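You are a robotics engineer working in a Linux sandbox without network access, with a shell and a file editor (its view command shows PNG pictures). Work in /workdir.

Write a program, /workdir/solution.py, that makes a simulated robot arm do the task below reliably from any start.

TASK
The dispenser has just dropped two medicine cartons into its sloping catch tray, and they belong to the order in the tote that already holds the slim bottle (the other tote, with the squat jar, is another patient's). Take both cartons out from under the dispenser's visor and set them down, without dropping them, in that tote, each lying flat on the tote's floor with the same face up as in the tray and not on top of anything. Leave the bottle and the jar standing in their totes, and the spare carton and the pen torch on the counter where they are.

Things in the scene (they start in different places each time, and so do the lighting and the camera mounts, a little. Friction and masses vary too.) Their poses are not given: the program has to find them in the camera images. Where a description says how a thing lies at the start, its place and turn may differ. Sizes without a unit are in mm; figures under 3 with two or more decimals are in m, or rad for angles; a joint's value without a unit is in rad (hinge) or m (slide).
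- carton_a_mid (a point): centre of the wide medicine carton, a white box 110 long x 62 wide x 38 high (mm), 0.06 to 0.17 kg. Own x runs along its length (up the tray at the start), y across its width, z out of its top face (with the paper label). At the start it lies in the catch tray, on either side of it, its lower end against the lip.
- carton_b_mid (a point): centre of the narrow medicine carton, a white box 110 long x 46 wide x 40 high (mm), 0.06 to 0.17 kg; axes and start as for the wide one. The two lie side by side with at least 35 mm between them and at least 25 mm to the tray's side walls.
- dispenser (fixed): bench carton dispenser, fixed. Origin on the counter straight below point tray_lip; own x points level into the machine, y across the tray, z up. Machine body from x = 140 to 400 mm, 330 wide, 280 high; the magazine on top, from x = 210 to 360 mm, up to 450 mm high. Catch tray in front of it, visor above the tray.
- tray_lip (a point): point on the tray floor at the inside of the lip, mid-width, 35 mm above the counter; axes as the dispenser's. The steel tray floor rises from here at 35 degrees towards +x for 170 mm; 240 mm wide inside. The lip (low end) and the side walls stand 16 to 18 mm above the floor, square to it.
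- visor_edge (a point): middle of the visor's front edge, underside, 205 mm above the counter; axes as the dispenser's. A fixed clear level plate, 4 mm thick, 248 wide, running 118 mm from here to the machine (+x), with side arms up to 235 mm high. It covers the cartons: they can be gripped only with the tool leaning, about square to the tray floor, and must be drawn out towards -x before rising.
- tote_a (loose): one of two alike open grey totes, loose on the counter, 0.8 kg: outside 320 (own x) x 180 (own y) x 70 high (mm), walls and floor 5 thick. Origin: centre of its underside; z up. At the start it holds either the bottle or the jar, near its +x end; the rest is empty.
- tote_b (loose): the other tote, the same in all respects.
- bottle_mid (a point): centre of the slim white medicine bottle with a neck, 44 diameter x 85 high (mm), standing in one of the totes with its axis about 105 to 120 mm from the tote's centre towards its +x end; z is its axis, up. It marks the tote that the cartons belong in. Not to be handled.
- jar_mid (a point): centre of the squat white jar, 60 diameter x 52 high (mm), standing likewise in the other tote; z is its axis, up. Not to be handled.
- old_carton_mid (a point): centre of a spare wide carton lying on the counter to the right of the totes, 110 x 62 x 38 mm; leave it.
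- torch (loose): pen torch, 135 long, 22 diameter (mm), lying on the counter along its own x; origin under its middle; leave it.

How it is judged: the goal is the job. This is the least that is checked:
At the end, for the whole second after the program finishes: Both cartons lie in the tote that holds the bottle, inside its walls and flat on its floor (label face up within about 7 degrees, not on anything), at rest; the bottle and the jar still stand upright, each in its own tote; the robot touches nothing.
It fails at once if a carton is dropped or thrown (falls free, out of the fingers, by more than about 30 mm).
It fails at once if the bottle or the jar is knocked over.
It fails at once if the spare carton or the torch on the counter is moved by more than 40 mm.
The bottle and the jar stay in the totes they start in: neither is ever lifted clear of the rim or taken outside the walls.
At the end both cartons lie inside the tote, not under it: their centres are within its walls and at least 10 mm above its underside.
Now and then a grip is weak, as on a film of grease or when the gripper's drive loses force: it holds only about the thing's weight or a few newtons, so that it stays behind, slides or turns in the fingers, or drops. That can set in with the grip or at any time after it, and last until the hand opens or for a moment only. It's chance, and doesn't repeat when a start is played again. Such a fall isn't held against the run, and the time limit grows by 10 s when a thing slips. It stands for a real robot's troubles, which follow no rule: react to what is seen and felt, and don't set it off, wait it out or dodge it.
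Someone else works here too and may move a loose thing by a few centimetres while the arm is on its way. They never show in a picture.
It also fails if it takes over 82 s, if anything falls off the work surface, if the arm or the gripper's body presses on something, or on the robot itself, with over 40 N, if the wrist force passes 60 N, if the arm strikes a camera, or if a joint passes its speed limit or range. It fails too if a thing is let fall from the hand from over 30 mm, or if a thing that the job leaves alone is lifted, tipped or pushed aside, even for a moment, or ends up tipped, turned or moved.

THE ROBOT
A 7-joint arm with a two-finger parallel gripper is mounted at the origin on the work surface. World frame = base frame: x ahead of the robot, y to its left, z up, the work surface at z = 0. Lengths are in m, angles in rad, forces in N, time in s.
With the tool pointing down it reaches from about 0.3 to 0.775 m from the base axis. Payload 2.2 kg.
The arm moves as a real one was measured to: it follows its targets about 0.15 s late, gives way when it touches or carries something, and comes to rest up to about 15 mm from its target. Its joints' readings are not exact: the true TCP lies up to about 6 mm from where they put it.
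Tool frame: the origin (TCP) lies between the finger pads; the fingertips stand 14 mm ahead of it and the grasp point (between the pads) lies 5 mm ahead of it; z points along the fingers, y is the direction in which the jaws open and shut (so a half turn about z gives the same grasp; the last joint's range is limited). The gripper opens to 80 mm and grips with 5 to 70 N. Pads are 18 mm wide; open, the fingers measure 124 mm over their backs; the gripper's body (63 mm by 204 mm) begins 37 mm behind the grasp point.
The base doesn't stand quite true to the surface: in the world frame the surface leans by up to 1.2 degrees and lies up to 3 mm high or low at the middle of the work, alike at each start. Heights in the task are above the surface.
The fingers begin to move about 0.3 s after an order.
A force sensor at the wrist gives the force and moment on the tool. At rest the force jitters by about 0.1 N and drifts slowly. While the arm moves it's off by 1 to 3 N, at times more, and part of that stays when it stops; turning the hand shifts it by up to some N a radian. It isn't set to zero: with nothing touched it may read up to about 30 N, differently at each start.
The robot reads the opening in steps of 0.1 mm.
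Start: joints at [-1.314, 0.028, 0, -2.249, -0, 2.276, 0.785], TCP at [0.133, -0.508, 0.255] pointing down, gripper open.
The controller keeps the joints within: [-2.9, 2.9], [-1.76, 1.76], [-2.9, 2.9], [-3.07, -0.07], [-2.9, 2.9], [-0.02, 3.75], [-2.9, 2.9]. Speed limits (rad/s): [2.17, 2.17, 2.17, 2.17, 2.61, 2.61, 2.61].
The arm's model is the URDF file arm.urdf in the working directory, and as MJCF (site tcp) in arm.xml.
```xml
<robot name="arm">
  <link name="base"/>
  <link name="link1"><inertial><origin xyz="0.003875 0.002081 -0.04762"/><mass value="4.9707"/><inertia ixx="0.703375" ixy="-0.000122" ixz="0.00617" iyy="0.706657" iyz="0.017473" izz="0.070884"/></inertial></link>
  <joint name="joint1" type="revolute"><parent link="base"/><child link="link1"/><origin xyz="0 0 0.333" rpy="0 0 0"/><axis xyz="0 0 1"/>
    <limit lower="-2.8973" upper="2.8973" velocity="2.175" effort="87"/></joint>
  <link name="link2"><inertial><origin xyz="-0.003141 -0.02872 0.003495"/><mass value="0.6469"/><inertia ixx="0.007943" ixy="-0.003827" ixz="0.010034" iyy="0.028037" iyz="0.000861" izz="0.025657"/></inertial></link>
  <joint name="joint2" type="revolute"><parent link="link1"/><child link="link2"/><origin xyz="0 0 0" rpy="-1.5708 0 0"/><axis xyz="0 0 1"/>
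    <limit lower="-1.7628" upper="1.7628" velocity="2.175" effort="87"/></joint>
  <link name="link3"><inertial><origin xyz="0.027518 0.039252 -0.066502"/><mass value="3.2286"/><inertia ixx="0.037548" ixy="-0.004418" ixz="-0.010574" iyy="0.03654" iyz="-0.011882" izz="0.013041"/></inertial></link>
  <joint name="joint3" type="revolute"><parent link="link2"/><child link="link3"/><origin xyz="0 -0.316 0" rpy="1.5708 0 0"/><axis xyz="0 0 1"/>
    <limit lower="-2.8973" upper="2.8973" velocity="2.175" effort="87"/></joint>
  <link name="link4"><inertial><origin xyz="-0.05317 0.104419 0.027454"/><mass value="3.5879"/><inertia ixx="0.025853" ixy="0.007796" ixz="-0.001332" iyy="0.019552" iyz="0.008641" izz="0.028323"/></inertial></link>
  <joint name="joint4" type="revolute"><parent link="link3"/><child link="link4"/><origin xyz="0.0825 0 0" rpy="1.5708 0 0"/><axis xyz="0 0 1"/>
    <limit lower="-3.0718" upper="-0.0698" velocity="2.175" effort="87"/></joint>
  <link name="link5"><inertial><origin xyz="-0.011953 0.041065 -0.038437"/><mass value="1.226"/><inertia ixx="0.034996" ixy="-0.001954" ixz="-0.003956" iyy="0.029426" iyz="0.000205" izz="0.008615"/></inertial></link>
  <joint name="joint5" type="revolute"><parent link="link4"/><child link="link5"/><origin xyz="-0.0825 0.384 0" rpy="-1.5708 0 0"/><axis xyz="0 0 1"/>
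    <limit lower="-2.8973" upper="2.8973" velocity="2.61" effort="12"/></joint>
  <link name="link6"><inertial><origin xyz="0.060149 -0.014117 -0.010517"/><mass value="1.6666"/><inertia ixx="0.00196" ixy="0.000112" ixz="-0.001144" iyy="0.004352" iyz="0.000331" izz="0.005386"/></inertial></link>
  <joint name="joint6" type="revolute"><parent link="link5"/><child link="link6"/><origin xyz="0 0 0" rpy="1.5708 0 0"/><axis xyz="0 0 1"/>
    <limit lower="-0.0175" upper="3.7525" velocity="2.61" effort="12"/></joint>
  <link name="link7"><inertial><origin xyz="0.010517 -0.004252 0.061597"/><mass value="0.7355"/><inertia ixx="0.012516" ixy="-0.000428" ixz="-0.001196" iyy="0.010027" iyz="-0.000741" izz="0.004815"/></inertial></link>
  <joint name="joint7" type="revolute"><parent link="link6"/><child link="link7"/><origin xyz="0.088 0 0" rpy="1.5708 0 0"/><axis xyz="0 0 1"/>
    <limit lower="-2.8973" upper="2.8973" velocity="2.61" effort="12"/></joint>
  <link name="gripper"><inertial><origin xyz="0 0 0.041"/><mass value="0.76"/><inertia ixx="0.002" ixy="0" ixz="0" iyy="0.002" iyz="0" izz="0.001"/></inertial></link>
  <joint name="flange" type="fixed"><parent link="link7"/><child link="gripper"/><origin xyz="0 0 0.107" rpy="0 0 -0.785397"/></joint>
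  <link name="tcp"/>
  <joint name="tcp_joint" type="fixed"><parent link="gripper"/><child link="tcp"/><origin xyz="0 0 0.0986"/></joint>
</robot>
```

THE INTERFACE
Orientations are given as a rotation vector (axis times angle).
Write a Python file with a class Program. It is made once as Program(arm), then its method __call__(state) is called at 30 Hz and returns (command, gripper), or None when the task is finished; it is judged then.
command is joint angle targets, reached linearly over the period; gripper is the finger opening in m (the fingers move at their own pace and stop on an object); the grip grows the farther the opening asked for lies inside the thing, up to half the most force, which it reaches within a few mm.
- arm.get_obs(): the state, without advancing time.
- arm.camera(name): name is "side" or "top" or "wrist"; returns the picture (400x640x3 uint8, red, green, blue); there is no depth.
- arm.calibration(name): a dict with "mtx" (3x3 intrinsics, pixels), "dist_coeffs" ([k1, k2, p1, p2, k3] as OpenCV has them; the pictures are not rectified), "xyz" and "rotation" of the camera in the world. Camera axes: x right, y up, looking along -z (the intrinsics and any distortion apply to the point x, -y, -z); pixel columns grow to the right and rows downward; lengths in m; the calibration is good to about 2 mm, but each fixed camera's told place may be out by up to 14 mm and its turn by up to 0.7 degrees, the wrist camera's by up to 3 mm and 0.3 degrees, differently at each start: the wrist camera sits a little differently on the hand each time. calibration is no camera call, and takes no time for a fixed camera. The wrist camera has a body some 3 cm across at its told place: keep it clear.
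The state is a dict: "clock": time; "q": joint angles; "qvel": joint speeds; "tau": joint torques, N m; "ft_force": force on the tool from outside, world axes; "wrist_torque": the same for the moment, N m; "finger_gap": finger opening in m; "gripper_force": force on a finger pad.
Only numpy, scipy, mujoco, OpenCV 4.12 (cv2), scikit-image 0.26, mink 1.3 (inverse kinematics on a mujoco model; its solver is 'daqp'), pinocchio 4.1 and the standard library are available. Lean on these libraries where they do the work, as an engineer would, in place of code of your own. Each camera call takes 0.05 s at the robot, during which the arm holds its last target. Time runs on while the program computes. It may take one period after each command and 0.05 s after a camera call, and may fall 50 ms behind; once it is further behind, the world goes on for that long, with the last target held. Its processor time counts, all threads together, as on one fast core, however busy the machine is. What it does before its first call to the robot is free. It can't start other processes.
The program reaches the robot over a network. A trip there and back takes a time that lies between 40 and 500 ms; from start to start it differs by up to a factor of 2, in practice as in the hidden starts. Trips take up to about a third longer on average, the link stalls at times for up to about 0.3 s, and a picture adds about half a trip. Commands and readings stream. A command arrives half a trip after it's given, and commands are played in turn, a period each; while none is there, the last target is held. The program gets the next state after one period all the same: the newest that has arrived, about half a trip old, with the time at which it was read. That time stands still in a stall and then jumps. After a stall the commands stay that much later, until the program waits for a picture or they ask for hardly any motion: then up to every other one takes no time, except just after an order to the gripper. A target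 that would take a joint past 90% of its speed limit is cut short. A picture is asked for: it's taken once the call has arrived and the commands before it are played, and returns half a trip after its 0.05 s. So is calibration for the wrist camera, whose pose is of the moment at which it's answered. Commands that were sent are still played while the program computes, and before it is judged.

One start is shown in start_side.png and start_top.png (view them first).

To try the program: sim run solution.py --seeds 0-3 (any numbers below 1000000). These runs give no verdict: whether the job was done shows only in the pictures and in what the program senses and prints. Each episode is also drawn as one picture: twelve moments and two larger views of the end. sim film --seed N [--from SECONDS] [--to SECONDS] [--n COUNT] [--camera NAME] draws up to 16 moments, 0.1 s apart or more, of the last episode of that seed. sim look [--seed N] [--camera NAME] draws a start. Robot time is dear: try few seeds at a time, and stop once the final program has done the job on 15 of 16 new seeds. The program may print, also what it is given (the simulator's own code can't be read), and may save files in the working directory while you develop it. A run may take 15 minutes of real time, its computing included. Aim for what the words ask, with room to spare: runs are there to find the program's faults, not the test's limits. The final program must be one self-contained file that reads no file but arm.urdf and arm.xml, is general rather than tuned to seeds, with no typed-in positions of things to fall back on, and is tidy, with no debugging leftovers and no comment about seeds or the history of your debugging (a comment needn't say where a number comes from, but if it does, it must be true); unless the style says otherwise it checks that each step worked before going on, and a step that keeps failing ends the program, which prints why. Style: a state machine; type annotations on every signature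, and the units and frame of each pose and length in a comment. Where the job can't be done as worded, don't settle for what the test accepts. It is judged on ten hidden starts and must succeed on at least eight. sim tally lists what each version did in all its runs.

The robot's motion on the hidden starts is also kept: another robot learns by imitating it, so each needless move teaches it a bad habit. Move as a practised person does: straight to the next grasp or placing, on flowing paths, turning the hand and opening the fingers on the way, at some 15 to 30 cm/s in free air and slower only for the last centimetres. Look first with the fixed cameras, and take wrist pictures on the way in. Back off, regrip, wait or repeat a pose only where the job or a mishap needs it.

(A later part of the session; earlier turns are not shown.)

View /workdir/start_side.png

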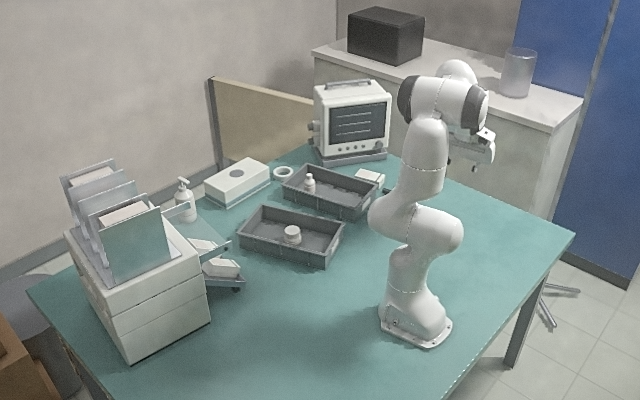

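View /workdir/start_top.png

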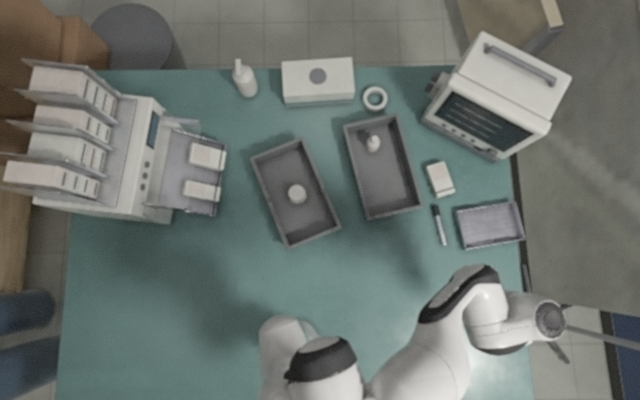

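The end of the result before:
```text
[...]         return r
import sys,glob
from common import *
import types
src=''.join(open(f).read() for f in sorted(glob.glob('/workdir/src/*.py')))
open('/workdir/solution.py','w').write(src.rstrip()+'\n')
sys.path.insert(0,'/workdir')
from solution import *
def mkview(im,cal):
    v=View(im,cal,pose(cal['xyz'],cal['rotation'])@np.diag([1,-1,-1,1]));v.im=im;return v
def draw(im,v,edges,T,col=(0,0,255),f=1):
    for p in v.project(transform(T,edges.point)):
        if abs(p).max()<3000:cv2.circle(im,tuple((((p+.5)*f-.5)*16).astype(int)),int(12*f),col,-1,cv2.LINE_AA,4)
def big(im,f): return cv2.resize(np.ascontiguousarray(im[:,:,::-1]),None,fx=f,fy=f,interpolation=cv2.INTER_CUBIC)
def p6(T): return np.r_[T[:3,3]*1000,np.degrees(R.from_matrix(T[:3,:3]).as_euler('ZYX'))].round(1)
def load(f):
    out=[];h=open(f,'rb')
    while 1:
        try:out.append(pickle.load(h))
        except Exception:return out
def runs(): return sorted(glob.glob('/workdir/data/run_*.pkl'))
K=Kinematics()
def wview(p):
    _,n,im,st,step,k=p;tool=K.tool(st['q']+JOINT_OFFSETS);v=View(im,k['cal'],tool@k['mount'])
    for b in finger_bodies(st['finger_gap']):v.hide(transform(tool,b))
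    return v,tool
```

```bash
cd /workdir && sed -n 285,380p src/e_prog.py
```

```bash
cd /workdir && sed -n 182,255p src/b_vision.py; cat dev/mis_tpl.py
```

```bash
cd /workdir && sim run dev/rec.py --seeds 12-15 | grep -v drawn
```

```text
            yield self.servo.wanted[-1]
            gaps[self.state["clock"]] = self.state["finger_gap"]
            recent = list(gaps.values())[-3:]
            if len(recent) == 3 and np.ptp(recent) < 0.0003 and abs(recent[-1] - start) > 0.002:
                return

    def lower(self, tool: Array, early: float = 0.0) -> Doing:
        """Bring the held carton over its place and down until it touches. Returns the Outcome.

        tool: the pose at which it should rest. early: how much higher (m) one end will touch; from
        there on the carton is pressed until it is level.
        """
        def limit() -> float:
            height = self.tool[2, 3] - tool[2, 3]
            if height > early + 0.012:
                return 0.7 * BUMP_FORCE
            return PRESS_FORCE if early > 0.003 and height > 0.002 else TOUCH_FORCE

        return (yield from self.move(
            Waypoint(raised(tool, HOVER_HEIGHT - tool[2, 3]), 0.2, self.posture_for(tool)),
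            Waypoint(raised(tool, early + 0.011), 0.10), Waypoint(raised(tool, -0.012), TOUCH_SPEED), limit=limit))

    def posture_for(self, tool: Array) -> Array:
        """Joint angles (rad) for a tool pose, as near to the present ones as may be."""
        here, found = self.servo.wanted[-1], []
        for near in (upright_posture(tool), leaning_posture(tool)):
            with suppress(Unreachable):
                found.append(self.kinematics.solve(tool, near))
        if not found:
            return self.kinematics.solve(tool, here)
        return min(found, key=lambda q: np.abs(q - here).sum() + 2 * abs(q[2]))

    def clear_of_visor(self, tool: Array) -> Array:
        """The tool pose, drawn back from the dispenser if the hand couldn't turn there."""
        return pose(-self.dispenser[:3, 0] * self.depth_at_dispenser(tool[:3, 3])) @ tool

    def withdraw(self) -> None:
        """Begin the next move by retreating along the fingers, clear of the totes and the bottle."""
        here = self.kinematics.tool(self.servo.wanted[-1])
        distance = max(HOVER_HEIGHT - here[2, 3], 0.0) / max(-here[2, 2], 0.5)
        self.way_out = [Waypoint(here @ pose((0, 0, -distance)), 0.16)]

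    def after_slip(self) -> Step:
        """The carton has left the fingers: look for it, first in the tray if that is below."""
        carton = self.carton
        carton.in_hand = None
        carton.in_tray = carton.in_tray and self.depth_at_dispenser(carton.pose[:3, 3]) > 0
        self.opening = carton.size[1] + 0.01
        self.withdraw()
        return self.retry(f"the {carton.name} carton slipped out", Step.LOOK_IN_TRAY if carton.in_tray else Step.SEARCH)

    # -- The steps ----------------------------------------------------------------------------

    def survey(self) -> Doing:
        yield self.servo.wanted[-1]
        wrist = self.told_view("wrist")
        self.wrist_calibration = {"mtx": wrist.matrix, "dist_coeffs": wrist.distortion}
        hand = find_hand(wrist, self.kinematics.tool(self.state["q"]), self.state["finger_gap"])
        if hand.support < GOOD_FIT:
            return self.retry("the wrist camera doesn't show the fingers", Step.SURVEY)
        self.mount = inv(hand.pose) @ wrist.camera

        top = self.told_view("top")
        counter = counter_map(top)
        totes = find_totes(top, counter)
        for tote in totes:
            counter[under_tote(tote.pose, 0.012)] = 1
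        dispenser = find_dispenser(top, counter)
        if min(fit.support for fit in (*totes, dispenser)) < 0.65:
            return self.retry("can't find both totes and the dispenser", Step.SURVEY)
        bottles, jars = ([find_vessel(top, tote.pose, shape) for tote in totes] for shape in (BOTTLE_SHAPE, JAR_SHAPE))
        lead = bottles[0][1] + jars[1][1] - bottles[1][1] - jars[0][1]
        if abs(lead) < 0.04:
            return self.retry("can't tell the bottle from the jar", Step.SURVEY)
        ours = 0 if lead > 0 else 1
        self.dispenser, self.tote, self.other_tote = dispenser.pose, totes[ours].pose, totes[1 - ours].pose
        self.bottle = (inv(self.tote) @ bottles[ours][0])[:2, 3]
        self.jar = jars[1 - ours][0]
        bare = cv2.medianBlur(counter, 5) > 0.3
        self.elbow_room = MAP_CELL * (distance_transform_edt(bare) - distance_transform_edt(~bare))
        return Step.LOOK_IN_TRAY

    def look_in_tray(self) -> Doing:
        carton, tray = self.carton, self.dispenser @ TRAY
        across = 0.0 if carton.pose is None else np.clip(0.5 * (inv(tray) @ carton.pose)[1, 3], -0.03, 0.03)
        across += 0.02 * self.failures[self.step, carton.name]  # another angle, if one showed nothing
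        viewpoint = tray @ pose((TRAY_VIEW_X, across, TRAY_VIEW_Z)) @ INTO_TRAY
        if (yield from self.move(Waypoint(viewpoint, FREE_SPEED, leaning_posture(viewpoint)))) is not Outcome.ARRIVED:
            self.withdraw()
            return self.retry("bumped into something", Step.LOOK_IN_TRAY)
        view = self.hide_fingers(self.wrist_view())
        dispenser = find_tray(view, self.dispenser)
        if dispenser.support < GOOD_FIT:
            return self.retry("can't see the tray", Step.LOOK_IN_TRAY)
        self.dispenser = dispenser.pose
        waiting = [other for other in self.to_do if other.in_tray]
```

```text
    fits = [fit_pose(view, edges, start, spread, (blur + 3, blur + 1, 3, 2))
            for start in promising_poses(view, edges, candidates, blur, tries, 0.008)]
    return sorted(fits, key=lambda fit: -fit.evidence)


# ---------------------------------------------------------------------------------------------
# Edge models of the things
# ---------------------------------------------------------------------------------------------

def tray_segments() -> list[Segment]:
    """The lip's and the side walls' outer top edges, in the dispenser's frame."""
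    half = TRAY_HALF_WIDTH + TRAY_WALL
    lines = [((-TRAY_WALL, half, LIP_HEIGHT), (-TRAY_WALL, -half, LIP_HEIGHT)),
             ((0, -half, TRAY_WALL_HEIGHT), (0.1, -half, TRAY_WALL_HEIGHT)),
             ((0.1, half, TRAY_WALL_HEIGHT), (0, half, TRAY_WALL_HEIGHT))]
    return [(*transform(TRAY, line), Cue.TEALER) for line in lines]


def dispenser_edges() -> Edges:
    """The tray and the machine's bright top as the top camera sees them."""
    x, y, z = MACHINE_FRONT, MACHINE_HALF_WIDTH, MACHINE_HEIGHT
    top = [((x + 0.05, y, z), (x, y, z), Cue.DARKER), ((x, y, z), (x, -y, z), Cue.DARKER),
           ((x, -y, z), (x + 0.05, -y, z), Cue.DARKER)]
    return edges_of(tray_segments() + top, 0.01)


def tote_edges(eye: Array | None = None) -> Edges:
    """The rim: the darker wall inside it, and the counter outside it, except along the walls whose
    outside is seen from eye (m, the tote's frame)."""
    outer = loop(rectangle(TOTE_RIM, TOTE_HEIGHT), Cue.TEALER)
    if eye is not None:
        outer = [(a, b, cue) for a, b, cue in outer if np.cross(b - a, eye - a)[2] > 0]
    return edges_of(outer + loop(rectangle(TOTE_INSIDE, TOTE_HEIGHT)[::-1], Cue.DARKER), 0.014)


def carton_edges(size: Array, eye: Array | None = None) -> Edges:
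    """The edges of a carton's faces that are seen from eye (m, its own frame); by default the top
    face. The stripe on that face is the surest mark, and counts double."""
    half = size / 2
    eye = np.array([0, 0, 1.0]) if eye is None else eye
    segments: list[Segment] = []
    for axis in range(3):
        a, b = (axis + 1) % 3, (axis + 2) % 3
        for side_a, side_b in product((-1, 1), repeat=2):
            if side_a * eye[a] > half[a] + 0.004 or side_b * eye[b] > half[b] + 0.004:
                ends = np.array([half, half])
                ends[:, a] *= side_a
                ends[:, b] *= side_b
                ends[0, axis] *= -1
                segments.append((ends[0], ends[1], Cue.EITHER))
    if eye[2] > half[2]:
        _, y, z = half
        segments += 2 * [((STRIPE_X[0], -y, z), (STRIPE_X[0], y, z), Cue.DARKER),
                         ((STRIPE_X[1], y, z), (STRIPE_X[1], -y, z), Cue.DARKER)]
        segments.append(((LABEL_X, LABEL_MARGIN - y, z), (LABEL_X, y - LABEL_MARGIN, z), Cue.EITHER))
    return edges_of(segments, 0.005)


def vessel_edges(shape: Sequence[tuple[float, float]], eye: Array, outline: Cue) -> Edges:
    """The outline of the bottle's or the jar's body as seen from eye (m, in a frame at its base),
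    and of its top, which is always bright and counts double."""
    turn = np.linspace(0, 2 * np.pi, 18, endpoint=False)
    rings = np.array([np.c_[r * np.cos(turn), r * np.sin(turn), np.full(len(turn), z)] for z, r in shape])
    body = rings[:2].reshape(-1, 3)
    on_floor = (body - eye)[:, :2] / (eye[2] - body[:, 2:])
    hull = cv2.convexHull(on_floor.astype(np.float32), clockwise=False, returnPoints=False).ravel()
    return edges_of(loop(body[hull], outline) + 2 * loop(rings[-1], Cue.DARKER), 0.006)


def pad_edges(opening: float) -> Edges:
    """The outline of the dark finger pads in the wrist picture, in the tool's frame."""
    y = opening / 2
    right = [((-0.0099, y, 0.0108), (-0.0057, y, 0.0124)),
             ((0.0088, y + 0.001, 0.0103), (0.0088, y + 0.006, 0.0103))]
import sys; sys.path.insert(0,'/workdir/dev')
from rec import *
import rec
from solution import *
MODE='XX'
class Program(rec.Program):
    done=False
    def plan_grip(s):
        g,o=super().plan_grip()
        if MODE.startswith('turn') and not s.done: s.true=g@pose((0,0,.007),(0,float(MODE[4:]),0))@pose((0,0,-.007));s.nom=g;return s.true,o
        return g,o
    def carry(s):
        if MODE.startswith('turn') and not s.done: s.carton.in_hand=inv(s.nom);s.done=True
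        if MODE=='weak' and not s.done: s.opening=s.carton.size[1]+.002;s.done=True;s.n=0
        return (yield from super().carry())
    def __call__(s,st):
        if MODE=='weak' and s.done and s.n<99:
            s.n+=1
            if s.n==22:s.opening=.03
        return super().__call__(st)
    def lay(s):
        if MODE in('rim','other','ours') and not s.done:
            s.done=True;c=s.carton;T=s.tote if MODE=='ours' else s.other_tote
            v=(inv(T)@(s.tote@pose((*s.bottle,0)) if MODE=='ours' else s.jar))[:2,3];sx=-np.sign(v[0])
            if MODE=='rim':
                L=T@level_pose(sx*.085,0,np.pi/2,.089)@pose((.066*(1 if (inv(T)@s.tote)[1,3]<0 else -1),0,0))
            else: L=T@level_pose(sx*.088,.005,.15,.024)
            tool=min([L@level_pose(0,0,a)@inv(c.in_hand) for a in(0,np.pi)],key=lambda t:abs(wrist_angle(t[:3,3],yaw_of(t))-1))
            yield from s.lower(tool);h=c.in_hand;c.in_hand=None
            yield from s.work_fingers(c.size[1]+.008);s.withdraw();yield from s.move();c.in_hand=pose((.03,.04,0))@h
            return s.after_slip()
        return (yield from super().lay())
```

```text
seed 12: ran (27.88 s, 1.08 s of it while the program computed)
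  peaks (forces smoothed over 0.04 s; joint_speed as a share of its limit): {'wrist_N': 7.43, 'joint_speed': 0.55}
  printed:
    run_1799227846955556161.pkl
       tray 4.7 d=[568.1 241.6   5.3  85.7  -0.2   0. ] ds=0.99 c=[array([ 55. , -51. ,  19.1,   0. ]), array([54.9, 53.5, 19.8,  0.1])] cs=[0.89, 0.89]
       lay 10.3 held=[ -17.7    0.1   19.3 -180.     0.   180. ] hs=0.97 tote=[ 540.3 -119.3    1.7  163.2   -0.     0. ] ts=0.87 was=[36.1  6.1] bottle=[40.3  6.4] bs=0.89
       touch 13.1 out=Outcome.TOUCHED spot=[-27.3 -17.5  80.  -17.7] err=[ 0.9  1.1  1.1 -0.   0.2 -0. ] push=[-0.7 -0.   5.8]
       release 13.9 lying=[-29.8 -16.   23.4  80.3  -0.6  -0.2] sup=0.89
       tray 17.1 d=[568.  241.3   5.5  85.8  -0.4   0.2] ds=0.96 c=[array([55. , 53.3, 19.7,  0.1])] cs=[0.87]
       lay 22.0 held=[ -18.     0.1   19.2 -179.9   -0.1  179.9] hs=0.9 tote=[ 539.6 -118.6    2.4  162.9    0.1    0. ] ts=1.0 was=[40.3  6.4] bottle=[38.5  6.6] bs=0.86
       laid 22.0 spot=[-29.8 -16.   80.3   0. ] ev=396.24
       touch 24.5 out=Outcome.TOUCHED spot=[-103.5   11.7  260.4  -18. ] err=[ 0.2 -1.3  2.3 -0.2  0.   0.1] push=[-0.7 -0.2  6.9]
       release 25.2 lying=[-105.2   11.5   23.6  -99.6   -1.6   -0.3] sup=0.88
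    Both cartons lie in the bottle's tote after 26.5 s.
    SURV@0.0 LOOK@0.0 GRAS@4.5 CARR@6.9 LAY@10.1 RELE@13.1 LOOK@13.7 GRAS@17.0 CARR@19.3 LAY@21.9 RELE@24.5 LEAV@25.1 DONE@26.5
seed 13: ran (28.61 s, 1.05 s of it while the program computed)
  peaks (forces smoothed over 0.04 s; joint_speed as a share of its limit): {'wrist_N': 9.58, 'joint_speed': 0.45}
  printed:
    run_1799227847124049282.pkl
       tray 4.6 d=[462.7 291.    5.3  67.   -0.2   0. ] ds=1.0 c=[array([54.7, 62.7, 19. ,  0.2]), array([ 54.9, -51.6,  19.6,   0.1])] cs=[0.92, 0.89]
       lay 10.1 held=[  -0.6    0.2   19.2  180.    -0.2 -179.5] hs=0.96 tote=[ 554.9 -102.4    1.     9.3    0.2    0.2] ts=0.87 was=[86.  11.9] bottle=[83.3 11.1] bs=0.89
       touch 12.8 out=Outcome.TOUCHED spot=[-7.4 -7.9 63.  -0.6] err=[ 0.2 -1.3  0.9  0.  -0.2  0.2] push=[-0.4  0.2  4.3]
       release 13.8 lying=[-5.1 -8.5 23.3 63.   0.2  0. ] sup=0.92
       tray 16.6 d=[462.7 290.8   5.2  67.   -0.3   0. ] ds=0.97 c=[array([ 55.2, -51.4,  19.6,   0.3])] cs=[0.95]
       lay 22.1 held=[  -0.2    0.2   18.9 -179.8   -0.2 -179.7] hs=0.97 tote=[ 555.  -101.4    1.2    9.5    0.2    0.3] ts=0.82 was=[83.3 11.1] bottle=[83.1 10.5] bs=0.88
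       laid 22.1 spot=[-5.1 -8.5 63.   0. ] ev=681.54
       touch 24.7 out=Outcome.TOUCHED spot=[-93.7   8.4  83.   -0.2] err=[ 1.7 -0.5  2.   0.1 -0.   0.1] push=[-2.4 -0.2  8.8]
       release 25.8 lying=[-92.2   6.1  23.4  82.8   0.4  -0.1] sup=0.91
    Both cartons lie in the bottle's tote after 27.1 s.
    SURV@0.0 LOOK@0.0 GRAS@4.5 CARR@7.0 LAY@9.9 RELE@12.8 LOOK@13.5 GRAS@16.5 CARR@18.9 LAY@21.8 RELE@24.7 LEAV@25.6 DONE@27.1
seed 14: ran (25.95 s, 1.1 s of it while the program computed)
  peaks (forces smoothed over 0.04 s; joint_speed as a share of its limit): {'wrist_N': 7.53, 'joint_speed': 0.54}
  printed:
    run_1799227847124057772.pkl
       tray 4.5 d=[570.4 256.5   5.6  55.2  -0.1   0.1] ds=0.97 c=[array([54.6, 57. , 19.2,  0.2]), array([ 54.9, -57.5,  19.8,  -0.1])] cs=[0.85, 0.9]
       lay 9.6 held=[  -0.1    0.1   19.7 -179.9   -0.2  179.8] hs=0.88 tote=[568.4  12.9   2.8  10.6  -0.    0.1] ts=1.0 was=[-48.4 -43.9] bottle=[-51.3 -42.3] bs=0.81
       touch 12.1 out=Outcome.TOUCHED spot=[16.4 16.2 90.  -0.1] err=[ 1.  -1.   1.3 -0.1 -0.1  0.2] push=[-2.8 -0.2  8.7]
       release 12.9 lying=[18.6 17.1 23.  90.1  0.1 -0.4] sup=0.87
       tray 15.3 d=[570.1 256.4   5.4  55.1  -0.2  -0. ] ds=0.97 c=[array([ 55.1, -57.3,  19.6,  -0.4])] cs=[0.94]
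       lay 20.0 held=[  -0.3    0.1   19.8  179.6   -0.2 -179.7] hs=0.88 tote=[568.4  12.7   2.8  10.6  -0.    0.1] ts=0.99 was=[-51.3 -42.3] bottle=[-51.5 -42.2] bs=0.85
       laid 20.0 spot=[18.6 17.1 90.1  0. ] ev=543.42
       touch 22.6 out=Outcome.TOUCHED spot=[98.8  0.6 90.  -0.3] err=[ 0.9 -1.3  1.  -0.2  0.2  0.1] push=[-0.4  0.2  5. ]
       release 23.3 lying=[100.5  -0.2  24.   90.6   0.1  -0.1] sup=0.91
    Both cartons lie in the bottle's tote after 24.6 s.
    SURV@0.0 LOOK@0.0 GRAS@4.4 CARR@6.8 LAY@9.4 RELE@12.1 LOOK@12.8 GRAS@15.2 CARR@17.5 LAY@19.9 RELE@22.6 LEAV@23.2 DONE@24.6
seed 15: ran (27.61 s, 1.02 s of it while the program computed)
  peaks (forces smoothed over 0.04 s; joint_speed as a share of its limit): {'wrist_N': 13.51, 'joint_speed': 0.3}
  printed:
    run_1799227847066581251.pkl
       tray 4.3 d=[611.9 214.9   5.8  77.4  -0.2   0.1] ds=0.98 c=[array([ 55.1, -57. ,  19. ,  -0.1]), array([54.9, 52.3, 19.8,  0.1])] cs=[0.87, 0.87]
       lay 10.2 held=[  0.7  -0.1  19.7 179.8  -0.2 179.7] hs=0.86 tote=[ 416.5 -233.7    1.1  156.6   -0.1   -0.1] ts=1.0 was=[-81.   29.2] bottle=[-77.1  28.4] bs=0.72
       touch 12.8 out=Outcome.TOUCHED spot=[ 85.9   3.9 278.6   0.7] err=[ 0.7 -1.1  1.7  0.3 -0.1  0. ] push=[-1.7  1.3  9.9]
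       release 13.8 lying=[ 84.4   4.4  22.3 -81.6   0.2  -0.1] sup=0.93
       tray 16.8 d=[612.1 215.    5.8  77.5  -0.3   0.3] ds=0.93 c=[array([54.8, 52.6, 19.7,  0.1])] cs=[0.95]
       lay 21.9 held=[   0.9    0.    19.1  179.9   -0.1 -179.9] hs=0.93 tote=[ 416.4 -233.6    0.8  156.7   -0.2   -0.3] ts=1.0 was=[-77.1  28.4] bottle=[-77.4  28.6] bs=0.74
       laid 21.9 spot=[ 84.4   4.4 -81.6   0. ] ev=620.58
       touch 24.2 out=Outcome.TOUCHED spot=[ -0.  -10.1 286.8   0.8] err=[ 0.7 -0.7  1.7 -0.1 -0.   0.1] push=[-0.   0.2  4.3]
       release 24.9 lying=[ -1.8  -9.7  23.3 -73.1   0.3  -0.2] sup=0.98
    Both cartons lie in the bottle's tote after 26.2 s.
    SURV@0.0 LOOK@0.0 GRAS@4.2 CARR@6.6 LAY@9.9 RELE@12.8 LOOK@13.6 GRAS@16.7 CARR@18.9 LAY@21.8 RELE@24.2 LEAV@24.8 DONE@26.2
4 run
```

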